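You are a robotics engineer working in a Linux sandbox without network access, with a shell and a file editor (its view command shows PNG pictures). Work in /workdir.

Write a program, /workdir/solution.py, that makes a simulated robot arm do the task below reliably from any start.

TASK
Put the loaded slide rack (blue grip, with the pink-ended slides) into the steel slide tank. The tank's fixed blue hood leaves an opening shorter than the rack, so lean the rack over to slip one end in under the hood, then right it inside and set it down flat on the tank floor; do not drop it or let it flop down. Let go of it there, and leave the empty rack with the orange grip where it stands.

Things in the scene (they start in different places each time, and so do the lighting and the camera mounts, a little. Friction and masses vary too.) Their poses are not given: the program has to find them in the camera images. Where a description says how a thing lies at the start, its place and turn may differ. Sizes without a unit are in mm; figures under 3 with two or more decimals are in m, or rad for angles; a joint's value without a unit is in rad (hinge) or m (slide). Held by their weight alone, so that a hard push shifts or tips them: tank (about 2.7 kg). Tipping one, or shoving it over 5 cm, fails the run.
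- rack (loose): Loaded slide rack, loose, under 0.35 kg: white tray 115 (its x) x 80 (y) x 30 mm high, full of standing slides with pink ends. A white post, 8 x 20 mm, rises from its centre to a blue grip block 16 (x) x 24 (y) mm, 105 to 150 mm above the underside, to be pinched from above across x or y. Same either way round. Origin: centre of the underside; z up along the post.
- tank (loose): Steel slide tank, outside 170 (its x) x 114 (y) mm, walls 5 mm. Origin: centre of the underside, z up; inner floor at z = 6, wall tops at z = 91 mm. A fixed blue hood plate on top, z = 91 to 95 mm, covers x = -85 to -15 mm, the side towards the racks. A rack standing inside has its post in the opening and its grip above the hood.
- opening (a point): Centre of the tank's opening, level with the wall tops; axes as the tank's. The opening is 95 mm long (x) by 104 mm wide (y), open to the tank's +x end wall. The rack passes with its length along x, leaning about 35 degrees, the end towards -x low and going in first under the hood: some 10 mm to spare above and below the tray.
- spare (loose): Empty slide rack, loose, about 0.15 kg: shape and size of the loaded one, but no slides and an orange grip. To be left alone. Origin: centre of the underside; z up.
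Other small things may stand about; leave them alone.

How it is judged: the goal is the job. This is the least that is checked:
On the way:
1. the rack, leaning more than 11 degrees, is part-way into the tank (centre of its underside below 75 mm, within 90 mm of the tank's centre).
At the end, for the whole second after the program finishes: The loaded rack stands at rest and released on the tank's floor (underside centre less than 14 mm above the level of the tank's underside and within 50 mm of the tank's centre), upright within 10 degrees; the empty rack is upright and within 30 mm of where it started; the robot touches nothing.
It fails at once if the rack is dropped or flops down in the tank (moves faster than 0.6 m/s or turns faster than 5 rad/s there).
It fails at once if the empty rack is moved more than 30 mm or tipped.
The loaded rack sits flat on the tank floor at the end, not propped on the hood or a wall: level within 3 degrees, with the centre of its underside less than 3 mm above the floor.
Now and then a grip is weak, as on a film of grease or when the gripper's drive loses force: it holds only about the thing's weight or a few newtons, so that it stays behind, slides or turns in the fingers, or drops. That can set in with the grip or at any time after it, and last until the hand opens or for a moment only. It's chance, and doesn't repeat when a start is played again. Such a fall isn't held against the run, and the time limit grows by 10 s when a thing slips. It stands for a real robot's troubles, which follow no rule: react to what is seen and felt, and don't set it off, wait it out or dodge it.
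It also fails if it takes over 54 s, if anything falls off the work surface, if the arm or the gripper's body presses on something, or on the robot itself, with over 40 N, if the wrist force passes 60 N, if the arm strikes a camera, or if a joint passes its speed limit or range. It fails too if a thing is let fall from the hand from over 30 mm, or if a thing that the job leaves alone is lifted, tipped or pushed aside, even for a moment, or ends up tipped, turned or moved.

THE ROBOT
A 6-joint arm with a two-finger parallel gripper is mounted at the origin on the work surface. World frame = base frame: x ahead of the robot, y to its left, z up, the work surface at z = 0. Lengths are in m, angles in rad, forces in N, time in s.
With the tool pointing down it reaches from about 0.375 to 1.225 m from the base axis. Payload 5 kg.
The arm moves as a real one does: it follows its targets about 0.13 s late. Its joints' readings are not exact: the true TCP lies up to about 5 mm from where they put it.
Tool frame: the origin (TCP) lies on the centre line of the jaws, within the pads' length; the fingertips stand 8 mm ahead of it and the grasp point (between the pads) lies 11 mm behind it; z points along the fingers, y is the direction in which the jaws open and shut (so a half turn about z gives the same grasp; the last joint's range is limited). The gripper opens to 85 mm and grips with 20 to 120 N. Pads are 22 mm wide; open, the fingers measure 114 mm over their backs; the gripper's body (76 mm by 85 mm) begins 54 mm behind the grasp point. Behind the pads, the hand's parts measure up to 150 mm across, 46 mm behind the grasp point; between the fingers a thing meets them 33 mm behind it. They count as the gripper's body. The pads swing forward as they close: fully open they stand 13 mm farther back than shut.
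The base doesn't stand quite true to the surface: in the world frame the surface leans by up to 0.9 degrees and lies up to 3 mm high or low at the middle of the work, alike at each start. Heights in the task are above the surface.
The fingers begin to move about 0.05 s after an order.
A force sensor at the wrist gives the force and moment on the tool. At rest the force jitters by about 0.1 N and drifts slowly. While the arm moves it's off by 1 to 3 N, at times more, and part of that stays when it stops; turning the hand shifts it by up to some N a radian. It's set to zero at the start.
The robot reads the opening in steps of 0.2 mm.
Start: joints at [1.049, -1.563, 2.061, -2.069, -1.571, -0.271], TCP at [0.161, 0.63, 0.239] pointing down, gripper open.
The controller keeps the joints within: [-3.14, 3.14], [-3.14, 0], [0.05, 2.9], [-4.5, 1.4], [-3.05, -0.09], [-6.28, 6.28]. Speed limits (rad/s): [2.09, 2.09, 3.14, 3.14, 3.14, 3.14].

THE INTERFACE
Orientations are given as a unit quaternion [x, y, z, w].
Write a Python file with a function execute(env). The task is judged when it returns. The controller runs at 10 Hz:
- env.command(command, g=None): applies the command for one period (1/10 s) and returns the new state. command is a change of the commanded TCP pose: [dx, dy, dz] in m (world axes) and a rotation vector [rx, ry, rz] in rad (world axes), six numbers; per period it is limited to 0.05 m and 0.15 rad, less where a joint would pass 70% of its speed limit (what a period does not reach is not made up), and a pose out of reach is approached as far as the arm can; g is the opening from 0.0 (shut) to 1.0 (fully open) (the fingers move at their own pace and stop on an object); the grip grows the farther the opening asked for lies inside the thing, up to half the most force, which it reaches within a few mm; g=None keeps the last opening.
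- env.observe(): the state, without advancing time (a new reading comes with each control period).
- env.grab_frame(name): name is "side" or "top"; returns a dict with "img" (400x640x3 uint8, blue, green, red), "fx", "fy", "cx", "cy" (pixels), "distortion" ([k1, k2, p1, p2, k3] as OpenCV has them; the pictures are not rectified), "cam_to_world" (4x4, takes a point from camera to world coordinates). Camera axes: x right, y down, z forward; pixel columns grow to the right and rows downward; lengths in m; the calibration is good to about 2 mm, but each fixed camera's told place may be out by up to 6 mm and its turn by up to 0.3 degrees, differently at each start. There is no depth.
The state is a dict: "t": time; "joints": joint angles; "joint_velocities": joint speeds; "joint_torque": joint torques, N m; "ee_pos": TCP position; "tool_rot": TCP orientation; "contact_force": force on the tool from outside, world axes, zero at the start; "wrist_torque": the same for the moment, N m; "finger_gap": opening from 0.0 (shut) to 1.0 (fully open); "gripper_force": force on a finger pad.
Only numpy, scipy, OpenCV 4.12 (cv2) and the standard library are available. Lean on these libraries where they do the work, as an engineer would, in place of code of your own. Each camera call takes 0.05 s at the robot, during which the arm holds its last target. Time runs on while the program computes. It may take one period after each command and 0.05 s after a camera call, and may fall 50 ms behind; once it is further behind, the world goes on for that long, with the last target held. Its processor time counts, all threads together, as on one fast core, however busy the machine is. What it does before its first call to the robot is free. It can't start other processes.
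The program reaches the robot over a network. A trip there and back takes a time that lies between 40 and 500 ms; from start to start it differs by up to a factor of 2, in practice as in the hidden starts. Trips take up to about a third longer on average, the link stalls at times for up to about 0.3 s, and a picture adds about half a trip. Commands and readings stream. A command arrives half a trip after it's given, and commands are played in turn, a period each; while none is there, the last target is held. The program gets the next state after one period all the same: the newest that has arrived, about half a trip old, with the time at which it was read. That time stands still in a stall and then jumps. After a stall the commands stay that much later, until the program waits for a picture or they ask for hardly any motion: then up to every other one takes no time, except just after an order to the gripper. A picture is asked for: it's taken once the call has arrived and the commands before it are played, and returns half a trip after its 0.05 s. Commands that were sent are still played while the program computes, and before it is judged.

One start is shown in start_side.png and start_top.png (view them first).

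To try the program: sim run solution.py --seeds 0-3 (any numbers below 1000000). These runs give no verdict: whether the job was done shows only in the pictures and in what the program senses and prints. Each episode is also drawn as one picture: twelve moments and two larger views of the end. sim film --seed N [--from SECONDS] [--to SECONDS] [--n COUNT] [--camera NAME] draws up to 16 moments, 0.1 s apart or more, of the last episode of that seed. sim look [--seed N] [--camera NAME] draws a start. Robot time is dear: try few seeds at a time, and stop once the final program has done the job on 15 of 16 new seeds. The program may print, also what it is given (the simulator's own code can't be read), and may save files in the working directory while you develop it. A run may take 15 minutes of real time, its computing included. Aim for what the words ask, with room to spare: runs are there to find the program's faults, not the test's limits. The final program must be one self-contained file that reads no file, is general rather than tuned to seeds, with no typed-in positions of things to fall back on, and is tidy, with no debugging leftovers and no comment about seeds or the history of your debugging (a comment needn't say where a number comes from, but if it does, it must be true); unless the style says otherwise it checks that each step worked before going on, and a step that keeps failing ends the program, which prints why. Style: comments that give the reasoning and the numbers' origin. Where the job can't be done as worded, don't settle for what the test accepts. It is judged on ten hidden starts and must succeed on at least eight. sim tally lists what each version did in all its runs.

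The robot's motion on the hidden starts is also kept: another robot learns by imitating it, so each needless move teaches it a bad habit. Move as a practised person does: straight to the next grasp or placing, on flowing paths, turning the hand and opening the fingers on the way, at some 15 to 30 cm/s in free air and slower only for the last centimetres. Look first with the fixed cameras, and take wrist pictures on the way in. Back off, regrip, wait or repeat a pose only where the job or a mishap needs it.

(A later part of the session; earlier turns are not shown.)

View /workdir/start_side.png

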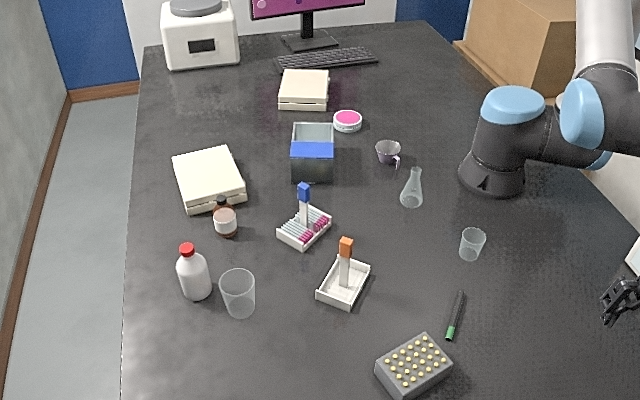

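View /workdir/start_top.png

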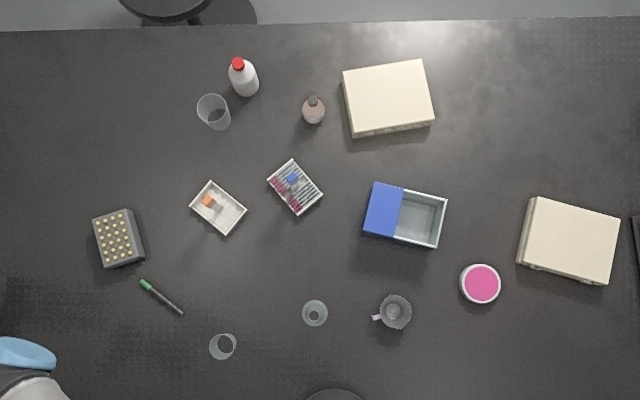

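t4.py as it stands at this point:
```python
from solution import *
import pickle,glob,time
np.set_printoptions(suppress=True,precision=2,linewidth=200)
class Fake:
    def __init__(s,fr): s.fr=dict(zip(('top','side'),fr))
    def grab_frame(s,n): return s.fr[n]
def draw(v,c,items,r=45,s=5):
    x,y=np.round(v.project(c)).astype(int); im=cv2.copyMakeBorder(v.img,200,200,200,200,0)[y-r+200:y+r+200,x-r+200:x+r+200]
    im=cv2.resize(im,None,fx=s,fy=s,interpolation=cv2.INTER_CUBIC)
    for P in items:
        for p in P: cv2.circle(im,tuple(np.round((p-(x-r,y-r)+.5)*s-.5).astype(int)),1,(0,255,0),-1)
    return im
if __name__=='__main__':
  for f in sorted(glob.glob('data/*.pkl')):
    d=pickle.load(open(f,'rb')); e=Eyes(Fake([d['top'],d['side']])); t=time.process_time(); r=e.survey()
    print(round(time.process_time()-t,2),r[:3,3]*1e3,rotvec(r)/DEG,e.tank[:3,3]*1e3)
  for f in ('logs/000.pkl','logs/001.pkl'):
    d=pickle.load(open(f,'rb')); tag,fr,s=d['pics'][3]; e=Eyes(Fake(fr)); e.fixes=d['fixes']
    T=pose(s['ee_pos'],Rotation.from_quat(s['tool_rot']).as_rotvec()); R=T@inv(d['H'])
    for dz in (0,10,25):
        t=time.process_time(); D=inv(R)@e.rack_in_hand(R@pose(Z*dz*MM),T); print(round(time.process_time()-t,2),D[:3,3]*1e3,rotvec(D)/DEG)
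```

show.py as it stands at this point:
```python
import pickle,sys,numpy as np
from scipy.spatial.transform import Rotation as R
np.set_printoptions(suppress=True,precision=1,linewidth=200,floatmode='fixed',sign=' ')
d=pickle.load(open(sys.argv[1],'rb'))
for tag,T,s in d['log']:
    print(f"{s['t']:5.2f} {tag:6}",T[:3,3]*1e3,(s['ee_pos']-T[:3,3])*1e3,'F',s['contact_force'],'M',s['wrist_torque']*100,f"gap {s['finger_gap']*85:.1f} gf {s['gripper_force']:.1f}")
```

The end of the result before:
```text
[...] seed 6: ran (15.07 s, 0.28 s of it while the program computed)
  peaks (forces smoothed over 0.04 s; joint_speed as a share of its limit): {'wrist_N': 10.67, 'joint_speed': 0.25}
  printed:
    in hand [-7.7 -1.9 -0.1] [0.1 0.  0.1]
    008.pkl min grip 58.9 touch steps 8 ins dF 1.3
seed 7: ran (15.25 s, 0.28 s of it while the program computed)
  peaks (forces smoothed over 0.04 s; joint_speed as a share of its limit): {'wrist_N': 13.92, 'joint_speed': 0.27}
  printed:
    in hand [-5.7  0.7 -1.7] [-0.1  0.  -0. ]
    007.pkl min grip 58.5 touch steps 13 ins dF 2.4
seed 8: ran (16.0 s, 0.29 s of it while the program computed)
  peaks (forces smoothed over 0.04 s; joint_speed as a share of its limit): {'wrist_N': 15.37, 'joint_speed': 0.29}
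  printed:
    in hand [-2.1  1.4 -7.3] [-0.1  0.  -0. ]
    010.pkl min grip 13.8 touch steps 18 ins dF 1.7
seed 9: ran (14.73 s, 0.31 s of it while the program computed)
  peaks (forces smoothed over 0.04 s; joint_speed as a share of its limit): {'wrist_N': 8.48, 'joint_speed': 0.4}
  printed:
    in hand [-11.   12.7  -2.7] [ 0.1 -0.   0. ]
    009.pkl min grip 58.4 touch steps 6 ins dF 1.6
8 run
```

```bash
cd /workdir; cat > t7.py <<'E'
from t4 import *
import sys
rows=[]
for n in sys.argv[1:]:
  d=pickle.load(open(f'logs/{int(n):03d}.pkl','rb'))
  for c in d['calls']:
    if c['name']!='rack_in_hand': continue
    e=Eyes(Fake([f[1] for f in d['frames'][c['k']:c['k']+2]])); e.fixes=c['fixes']; e.tank=c['tank']
    R,T=c['args'][:2]
    r=e.rack_in_hand(R,T); D=inv(R)@r; V=e.look()
    r2,sup=refine(V,r,BODY_EDGES,np.r_[[5*MM]*3,[2*DEG]*3],[(HAND,T)]); D2=inv(R)@r2
    td=[(TT,s) for t,TT,s in d['log'] if t=='touch_down']
    f0=td[0][1]['contact_force'][2]; s=td[-1][1]; zc=s['ee_pos'][2]
    H=td[-1][0].copy(); H[2,3]=zc
    print(n,D[:3,3]*1e3,rotvec(D)/DEG,'free',D2[:3,3]*1e3,rotvec(D2)/DEG,sup,'floor: seen %.1f nominal %.1f'%tuple((inv(e.tank)@H@inv(T)@a)[2,3]*1e3-6 for a in (r,R)))
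    rows.append(np.hstack([draw(v,r[:3,3]+Z*.02,[Outline(v,r,p,[(HAND,T)]).px for p in BODY_EDGES],r=40,s=6) for v in V]))
if len(rows)%2: rows.append(rows[0]*0)
cv2.imwrite('pics/z.png',np.vstack([np.hstack(rows[i:i+2]) for i in range(0,len(rows),2)]))
E
python3 t7.py 3 4 5 6 7 8 9 10; python3 show.py logs/010.pkl | grep -v pick | cut -c1-14,56-
```

View /workdir/pics/z.png

```text
3 [-8.76 11.29 -2.23] [ 5.46 -0.01  0.04] free [-8.96 10.27 -2.66] [2.45 0.17 0.91] [0.43 0.61] floor: seen 4.3 nominal 7.6
4 [-8.95  1.98 -0.76] [-0.03  0.03  0.04] free [-9.46  2.03 -1.07] [-0.21  1.13  0.37] [0.5  0.62] floor: seen 1.8 nominal 2.5
5 [-7.84 -5.69 -1.75] [-0.07  0.05 -0.05] free [-8.6  -5.47 -1.95] [ 0.09  1.21 -0.24] [0.44 0.46] floor: seen 0.8 nominal 2.5
6 [-3.07  3.02 -4.74] [ 0.25 -0.04  0.04] free [-2.77  3.18 -4.92] [ 1.08 -0.66  0.24] [0.69 0.64] floor: seen -1.9 nominal 2.9
7 [-5.69  0.73 -1.74] [-0.12  0.01 -0.03] free [-5.88  0.75 -2.09] [-0.22  0.21 -0.2 ] [0.64 0.61] floor: seen 0.2 nominal 1.9
8 [-7.66 -1.88 -0.07] [0.1  0.01 0.05] free [-7.85 -1.8  -0.48] [0.31 0.26 0.28] [0.68 0.39] floor: seen 1.0 nominal 1.1
9 [-11.    12.69  -2.7 ] [ 0.15 -0.04  0.03] free [-10.73  12.72  -2.5 ] [ 0.87 -0.76  0.31] [0.64 0.55] floor: seen 2.6 nominal 5.3
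10 [-2.11  1.44 -7.3 ] [-0.09  0.02 -0.02] free [-2.39  1.51 -7.64] [-0.62  0.51 -0.18] [0.67 0.36] floor: seen -4.6 nominal 2.7
 3.91 grip   [ F [ 0.4  0.5 -0.2] M [ 0.3 -1.4 -0.8] gap 48.0 gf 0.0
 4.01 grip   [[-0.8  0.9 -0.0] M [ 0.9 -2.2 -2.0] gap 48.0 gf 0.0
 4.11 grip   [[-0.9  0.7 -0.7] M [ 1.1 -0.9 -2.1] gap 48.0 gf 0.0
 4.21 grip   [[-0.8  0.7 -0.5] M [ 2.6 -2.1 -0.6] gap 37.3 gf 0.0
 4.31 grip   [[-0.4  0.8 -0.0] M [ 0.3 -2.2 -0.9] gap 22.4 gf 0.0
 4.41 grip   [[-1.1  1.3  2.1] M [ 3.1  5.2 -2.9] gap 15.2 gf 59.7
 4.51 grip   [[-1.1  1.1  1.8] M [ 1.0  8.4 -2.6] gap 15.2 gf 59.7
 4.61 carry  [[-1.0  1.0  1.7] M [ 1.9  6.1 -0.4] gap 15.2 gf 59.7
 4.71 carry  [[-1.0  1.1  1.8] M [ 1.2  5.6 -3.1] gap 15.2 gf 59.7
 4.81 carry  [ F [-0.9  1.1  1.7] M [ 1.1  5.7 -2.6] gap 15.2 gf 59.7
 4.91 carry  [ F [-0.3  0.7 -1.9] M [ 1.6 -2.1 -0.8] gap 15.2 gf 59.2
 5.01 carry  [ F [-0.9  0.5 -2.6] M [ 1.4 -0.9 -1.1] gap 15.2 gf 59.2
 5.11 carry  [ F [-1.1  1.1 -2.8] M [ 0.2 -3.2 -1.7] gap 15.2 gf 59.2
 5.21 carry  [ F [-0.6  0.5 -2.5] M [ 0.5 -1.9 -0.2] gap 15.2 gf 59.2
 5.31 carry  [ F [-1.1  1.0 -2.4] M [-0.1 -0.9 -2.6] gap 15.2 gf 59.2
 5.41 carry  [ F [-0.5  0.1 -2.6] M [ 2.2 -1.9 -0.1] gap 15.2 gf 59.2
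 5.51 carry  [ F [-0.3  0.4 -2.3] M [ 3.3 -3.3 -2.5] gap 15.2 gf 59.2
 5.61 carry  [ F [-0.2 -0.2 -1.7] M [ 7.9 -5.0 -1.9] gap 15.2 gf 59.2
 5.71 carry  [ F [-0.4  0.8 -2.8] M [ 9.1 -3.3 -2.2] gap 15.2 gf 59.3
 5.81 carry  [ F [ 0.6  2.3 -1.4] M [11.7 -0.5 -0.8] gap 15.2 gf 59.3
 5.91 carry  [ F [-0.8  1.3 -1.1] M [22.3  2.6 -2.3] gap 15.2 gf 59.3
 6.01 carry  [ F [ 0.3  2.0 -0.5] M [27.3  4.0 -1.8] gap 15.2 gf 59.3
 6.11 carry  [[-1.3  1.0 -0.8] M [28.7 12.2 -2.3] gap 15.2 gf 59.3
 6.21 carry  [.9  2.2 -0.8] M [32.2 13.8 -1.8] gap 15.2 gf 59.3
 6.31 carry  [.5  2.2 -2.2] M [37.1 14.0 -3.7] gap 15.2 gf 59.3
 6.41 carry  [.4  1.3 -1.8] M [41.3 15.7 -2.1] gap 15.2 gf 59.3
 6.51 carry  [.4  0.8 -1.7] M [46.8 14.5 -3.9] gap 15.2 gf 59.2
 6.61 carry  [ F [-0.1  2.7 -0.8] M [51.9 16.3 -3.2] gap 15.7 gf 13.8
 6.71 carry  [ F [ 0.5  1.7 -2.1] M [58.7 15.0 -3.5] gap 15.2 gf 63.5
 6.81 carry  [ F [-1.9  1.9 -2.1] M [63.6 17.3 -3.4] gap 15.2 gf 63.6
 6.91 carry  [ F [-1.4  2.2 -1.4] M [69.2 15.9 -4.4] gap 15.2 gf 63.6
 7.01 carry  [ F [-0.2  2.8 -1.7] M [77.8 16.9 -4.0] gap 15.2 gf 63.6
 7.11 carry  [ F [-0.5  2.3 -1.7] M [82.6 18.9 -4.2] gap 15.2 gf 63.6
 7.21 carry  [ F [-2.1  1.8 -1.3] M [83.5 20.8 -5.9] gap 15.2 gf 63.6
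 7.31 carry  [ F [-0.1  2.2 -2.6] M [101.5  24.5  -5.3] gap 15.2 gf 63.6
 7.41 carry  [ F [-2.5  1.7 -3.0] M [121.4  28.2  -6.1] gap 15.2 gf 63.6
 7.51 carry  [ F [-0.6  2.7 -1.0] M [136.3  30.8  -5.3] gap 15.2 gf 63.6
 7.61 carry  [ F [-1.0  3.2 -2.7] M [149.1  35.1  -5.7] gap 15.2 gf 63.6
 8.31 insert [[-0.9  2.3 -2.3] M [161.0  37.8  -5.3] gap 15.2 gf 63.6
 8.41 insert [[-0.7  2.3 -2.2] M [158.8  35.3  -4.7] gap 15.2 gf 63.6
 8.51 insert [[-1.3  2.7 -1.9] M [156.4  37.0  -6.7] gap 15.2 gf 63.6
 8.61 insert [[-0.9  3.0 -1.2] M [160.5  38.7  -6.9] gap 15.2 gf 63.6
 8.71 insert [[-0.8  2.4 -2.8] M [161.9  39.2  -5.2] gap 15.2 gf 63.6
 8.81 insert [[-0.5  3.0 -2.6] M [160.9  36.2  -3.8] gap 15.2 gf 63.6
 8.91 insert [[-0.1  2.4 -2.9] M [161.3  35.3  -5.0] gap 15.2 gf 63.6
 9.01 insert [[-0.6  2.1 -2.6] M [162.4  38.0  -4.9] gap 15.2 gf 63.6
 9.11 insert [[-0.7  1.7 -2.0] M [162.8  36.0  -6.3] gap 15.2 gf 63.6
 9.21 insert [[-1.2  2.5 -3.1] M [162.9  37.1  -5.0] gap 15.2 gf 63.6
 9.31 insert [[-0.8  2.7 -2.2] M [162.1  37.4  -5.5] gap 15.2 gf 63.6
 9.41 insert [[-0.6  2.5 -2.7] M [163.6  37.1  -3.7] gap 15.2 gf 63.6
 9.51 insert [[-1.5  3.9 -2.6] M [174.0  36.4  -3.1] gap 15.2 gf 63.6
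 9.61 insert [[-1.2  3.3 -2.7] M [173.1  40.3  -4.7] gap 15.2 gf 63.6
 9.71 insert [[-1.3  2.6 -2.2] M [156.6  34.7  -5.9] gap 15.2 gf 63.7
 9.81 insert [[-0.6  2.4 -1.9] M [145.0  33.0  -3.1] gap 15.2 gf 63.7
 9.91 insert [[-1.2  2.7 -2.1] M [133.2  31.4  -3.6] gap 15.2 gf 63.7
10.01 insert [[-0.9  2.7 -2.3] M [123.5  26.9  -4.0] gap 15.2 gf 63.8
10.11 insert [[-1.4  2.8 -2.2] M [111.6  25.7  -4.3] gap 15.2 gf 63.7
10.21 insert [[-1.0  2.4 -2.5] M [99.0 21.9 -3.5] gap 15.2 gf 63.7
10.31 insert [[-0.6  3.0 -1.9] M [88.9 19.7 -3.8] gap 15.2 gf 63.6
10.41 insert [[-0.8  3.2 -2.0] M [77.4 18.6 -4.3] gap 15.2 gf 63.6
10.51 insert [[-1.1  2.6 -2.3] M [67.5 15.4 -4.1] gap 15.2 gf 63.6
10.61 insert [[-0.7  3.1 -1.4] M [53.3 11.9 -4.8] gap 15.2 gf 63.6
10.71 insert [[-0.9  2.2 -1.7] M [40.9  8.8 -2.1] gap 15.2 gf 63.6
10.81 insert [[-1.2  2.2 -1.9] M [31.6  8.1 -3.6] gap 15.2 gf 63.6
10.91 insert [[-1.6  1.9 -2.1] M [16.8  5.0 -3.4] gap 15.2 gf 63.6
11.01 insert [[-0.5  2.1 -1.9] M [ 2.7  1.3 -2.5] gap 15.2 gf 63.6
11.11 insert [ F [-0.7  1.5 -1.9] M [-6.9 -3.9 -1.5] gap 15.2 gf 63.6
11.21 insert [[-1.5  2.1 -1.9] M [-1.3 -0.2 -4.0] gap 15.2 gf 63.6
11.31 insert [[-1.1  2.4 -1.3] M [ 0.7 -0.9 -1.8] gap 15.2 gf 63.6
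11.41 insert [[-0.6  2.2 -2.0] M [-1.7 -0.1 -3.1] gap 15.2 gf 63.6
11.51 insert [[-0.5  2.1 -1.8] M [ 0.7 -2.0 -2.7] gap 15.2 gf 63.6
11.61 touch_do] F [-0.6  2.2 -1.8] M [ 0.0 -0.7 -1.8] gap 15.2 gf 63.6
11.71 touch_do] F [-1.0  2.1 -2.1] M [ 0.5 -0.6 -2.6] gap 15.2 gf 63.6
11.81 touch_do] F [-0.9  2.0 -1.7] M [-1.6  0.2 -2.9] gap 15.2 gf 63.6
11.91 touch_do] F [-0.8  1.9 -1.7] M [-1.1  0.3 -3.7] gap 15.2 gf 63.6
12.01 touch_do] F [-0.9  2.1 -1.8] M [-0.7 -0.1 -2.6] gap 15.2 gf 63.6
12.11 touch_do] F [-0.9  2.2 -1.8] M [-0.2  0.3 -2.4] gap 15.2 gf 63.6
12.21 touch_do] F [-0.9  2.1 -1.8] M [-0.3 -2.6 -2.8] gap 15.2 gf 63.6
12.31 touch_do] F [-0.8  2.2 -1.7] M [-0.5 -2.2 -3.0] gap 15.2 gf 63.6
12.41 touch_do] F [-0.8  1.8 -1.7] M [-0.7 -0.2 -3.5] gap 15.2 gf 63.6
12.51 touch_do] F [-0.8  2.1 -1.8] M [-0.2 -0.3 -3.5] gap 15.2 gf 63.6
12.61 touch_do] F [-0.9  2.0 -1.9] M [-0.1 -0.7 -2.9] gap 15.2 gf 63.6
12.71 touch_do] F [-0.9  2.1 -1.9] M [ 0.2 -0.4 -3.3] gap 15.2 gf 63.6
12.81 touch_do] F [-0.7  2.1 -1.7] M [ 1.3 -1.1 -2.7] gap 15.2 gf 63.6
12.91 touch_do] F [-0.7  2.2 -2.0] M [-0.3 -1.0 -3.7] gap 15.2 gf 63.6
13.01 touch_do] F [-0.7  1.8 -1.9] M [-0.1 -0.9 -2.5] gap 15.2 gf 63.6
13.11 touch_do] F [-0.7  2.2 -1.9] M [ 1.3 -0.3 -2.7] gap 15.2 gf 63.6
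13.21 touch_do] F [-2.0  4.3  7.6] M [31.0 37.4 -7.0] gap 15.2 gf 65.0
13.31 touch_do] F [-2.9  6.4 16.5] M [ 62.6  77.8 -10.5] gap 15.2 gf 66.1
13.41 release  [-0.7  1.0  3.3] M [-69.8   3.7  -0.5] gap 15.2 gf 64.4
13.51 release  [-0.7  2.2 -0.0] M [ 1.9  1.6 -3.6] gap 27.1 gf 0.0
13.61 release  [-0.8  2.2  0.1] M [-0.0 -2.0 -1.6] gap 42.1 gf 0.0
13.71 insert [[-0.8  2.1 -0.1] M [ 0.5 -2.4 -2.1] gap 48.0 gf 0.0
13.81 insert [[-0.4  2.4 -0.2] M [ 0.3 -2.3 -2.0] gap 48.0 gf 0.0
13.91 insert [ F [-0.5  2.6 -0.4] M [ 0.4 -0.5 -2.8] gap 48.0 gf 0.0
14.01 insert [ F [-0.9  2.5 -0.3] M [-1.2 -3.1 -4.7] gap 48.0 gf 0.0
14.11 insert [ F [-1.7  2.9 -0.8] M [ 1.2 -0.8 -3.7] gap 48.0 gf 0.0
14.21 insert [ F [-0.6  2.4  0.6] M [-0.6 -0.3 -3.5] gap 48.0 gf 0.0
14.31 insert [ F [-0.4  2.4  0.5] M [-0.1  0.5 -3.3] gap 48.0 gf 0.0
14.41 insert [[-0.5  2.3  0.3] M [ 1.6  0.7 -3.9] gap 48.0 gf 0.0
```

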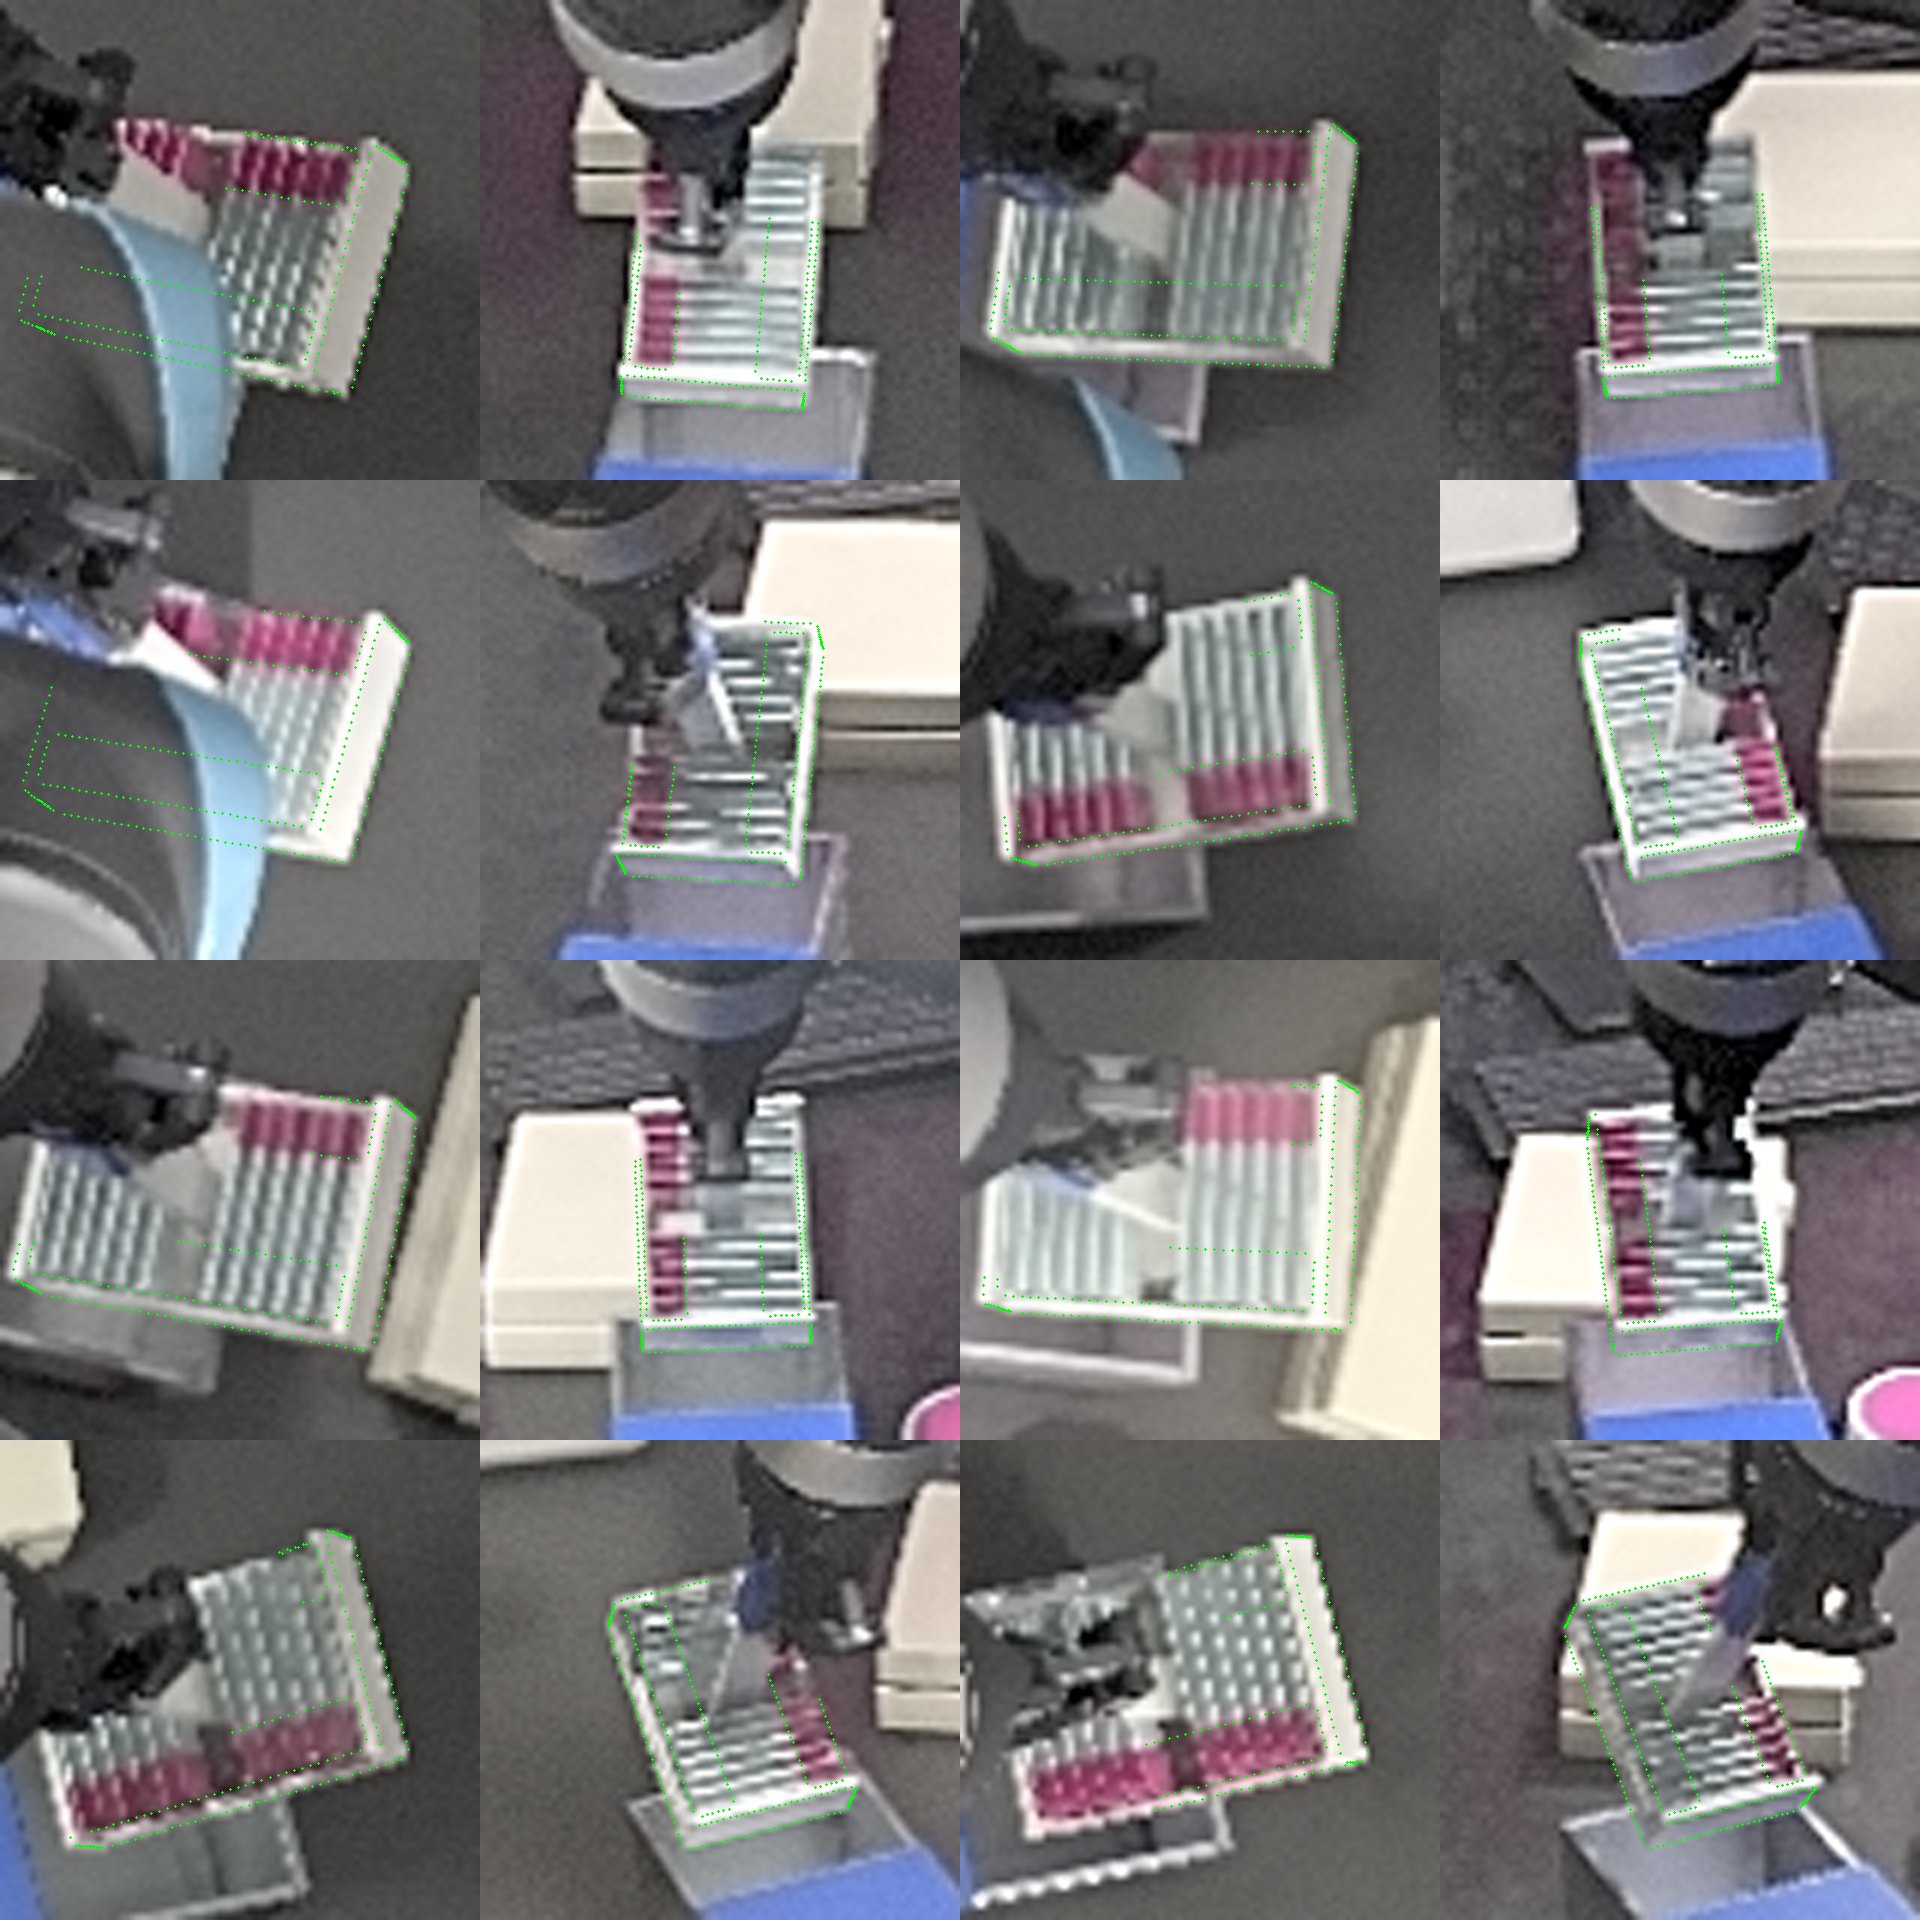

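```bash
cd /workdir; cat > t8.py <<'E'
from t4 import *
import sys
for n in range(3,11):
  d=pickle.load(open(f'logs/{n:03d}.pkl','rb')); c=d['calls'][1]
  e=Eyes(Fake([f[1] for f in d['frames'][2:4]])); e.fixes=c['fixes']; tank=c['tank']
  R,T=c['args'][:2]; r=c['out']; V=e.look(); out=[]
  for a in (0,3):
    r0=r@pose(Z*.02,Y*a*DEG)@pose(-Z*.02)
    r2,sup=refine(V,r0,BODY_EDGES,np.r_[[5*MM]*3,[10*DEG]*3],[(HAND,T)],(2.5,1.5,1.5)); out+=[rotvec(inv(R)@r2)/DEG,sup]
  e=Eyes(Fake([f[1] for f in d['frames'][4:6]])); e.fixes=c['fixes']; V=e.look()[1:]
  r0=search(V,[tank@pose((.006,0,.006))],grid(range(-16,17,1),range(-12,13,1),[0])*MM,[GRIP_EDGES])
  r3,sup=refine(V,r0,[GRIP_EDGES],np.r_[10*MM,10*MM,1e-5,1e-5,1e-5,1e-5])
  D=inv(R)@r
  print(n,*out,'| end',(inv(tank)@r3)[:2,3]*1e3,sup,'flip',np.sign(T[:3,1]@tank[:3,0]),D[:3,3]*1e3)
E
python3 t8.py
```

```text
3 [0.25 0.47 1.17] [0.41 0.67] [0.22 0.6  1.22] [0.41 0.67] | end [ 8.29 -0.28] [1.] flip -1.0 [-8.76 11.29 -2.23]
4 [-0.34  1.61  0.44] [0.5  0.61] [-0.44  1.75  0.45] [0.53 0.61] | end [6.49 0.48] [0.95] flip -1.0 [-8.95  1.98 -0.76]
5 [ 0.65  1.76 -0.33] [0.43 0.47] [ 0.81  1.96 -0.32] [0.43 0.48] | end [7.33 0.91] [0.91] flip 1.0 [-7.84 -5.69 -1.75]
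6 [ 1.44 -0.8   0.24] [0.68 0.62] [ 1.44 -0.75  0.26] [0.67 0.62] | end [ 8.87 -0.97] [0.96] flip -1.0 [-3.07  3.02 -4.74]
7 [-0.34  0.28 -0.18] [0.64 0.61] [-0.45  0.29 -0.13] [0.64 0.61] | end [ 8.59 -0.33] [1.] flip 1.0 [-5.69  0.73 -1.74]
8 [0.47 0.34 0.28] [0.68 0.4 ] [0.53 0.46 0.28] [0.67 0.41] | end [ 6.77 -0.28] [0.98] flip 1.0 [-7.66 -1.88 -0.07]
9 [ 1.02 -0.94  0.39] [0.62 0.55] [ 1.26 -0.92  0.41] [0.64 0.54] | end [ 8.6  -0.15] [0.95] flip -1.0 [-11.    12.69  -2.7 ]
10 [-1.15  0.92 -0.12] [0.68 0.36] [-1.38  1.05 -0.11] [0.66 0.37] | end [ 7.98 -0.76] [0.8] flip 1.0 [-2.11  1.44 -7.3 ]
```

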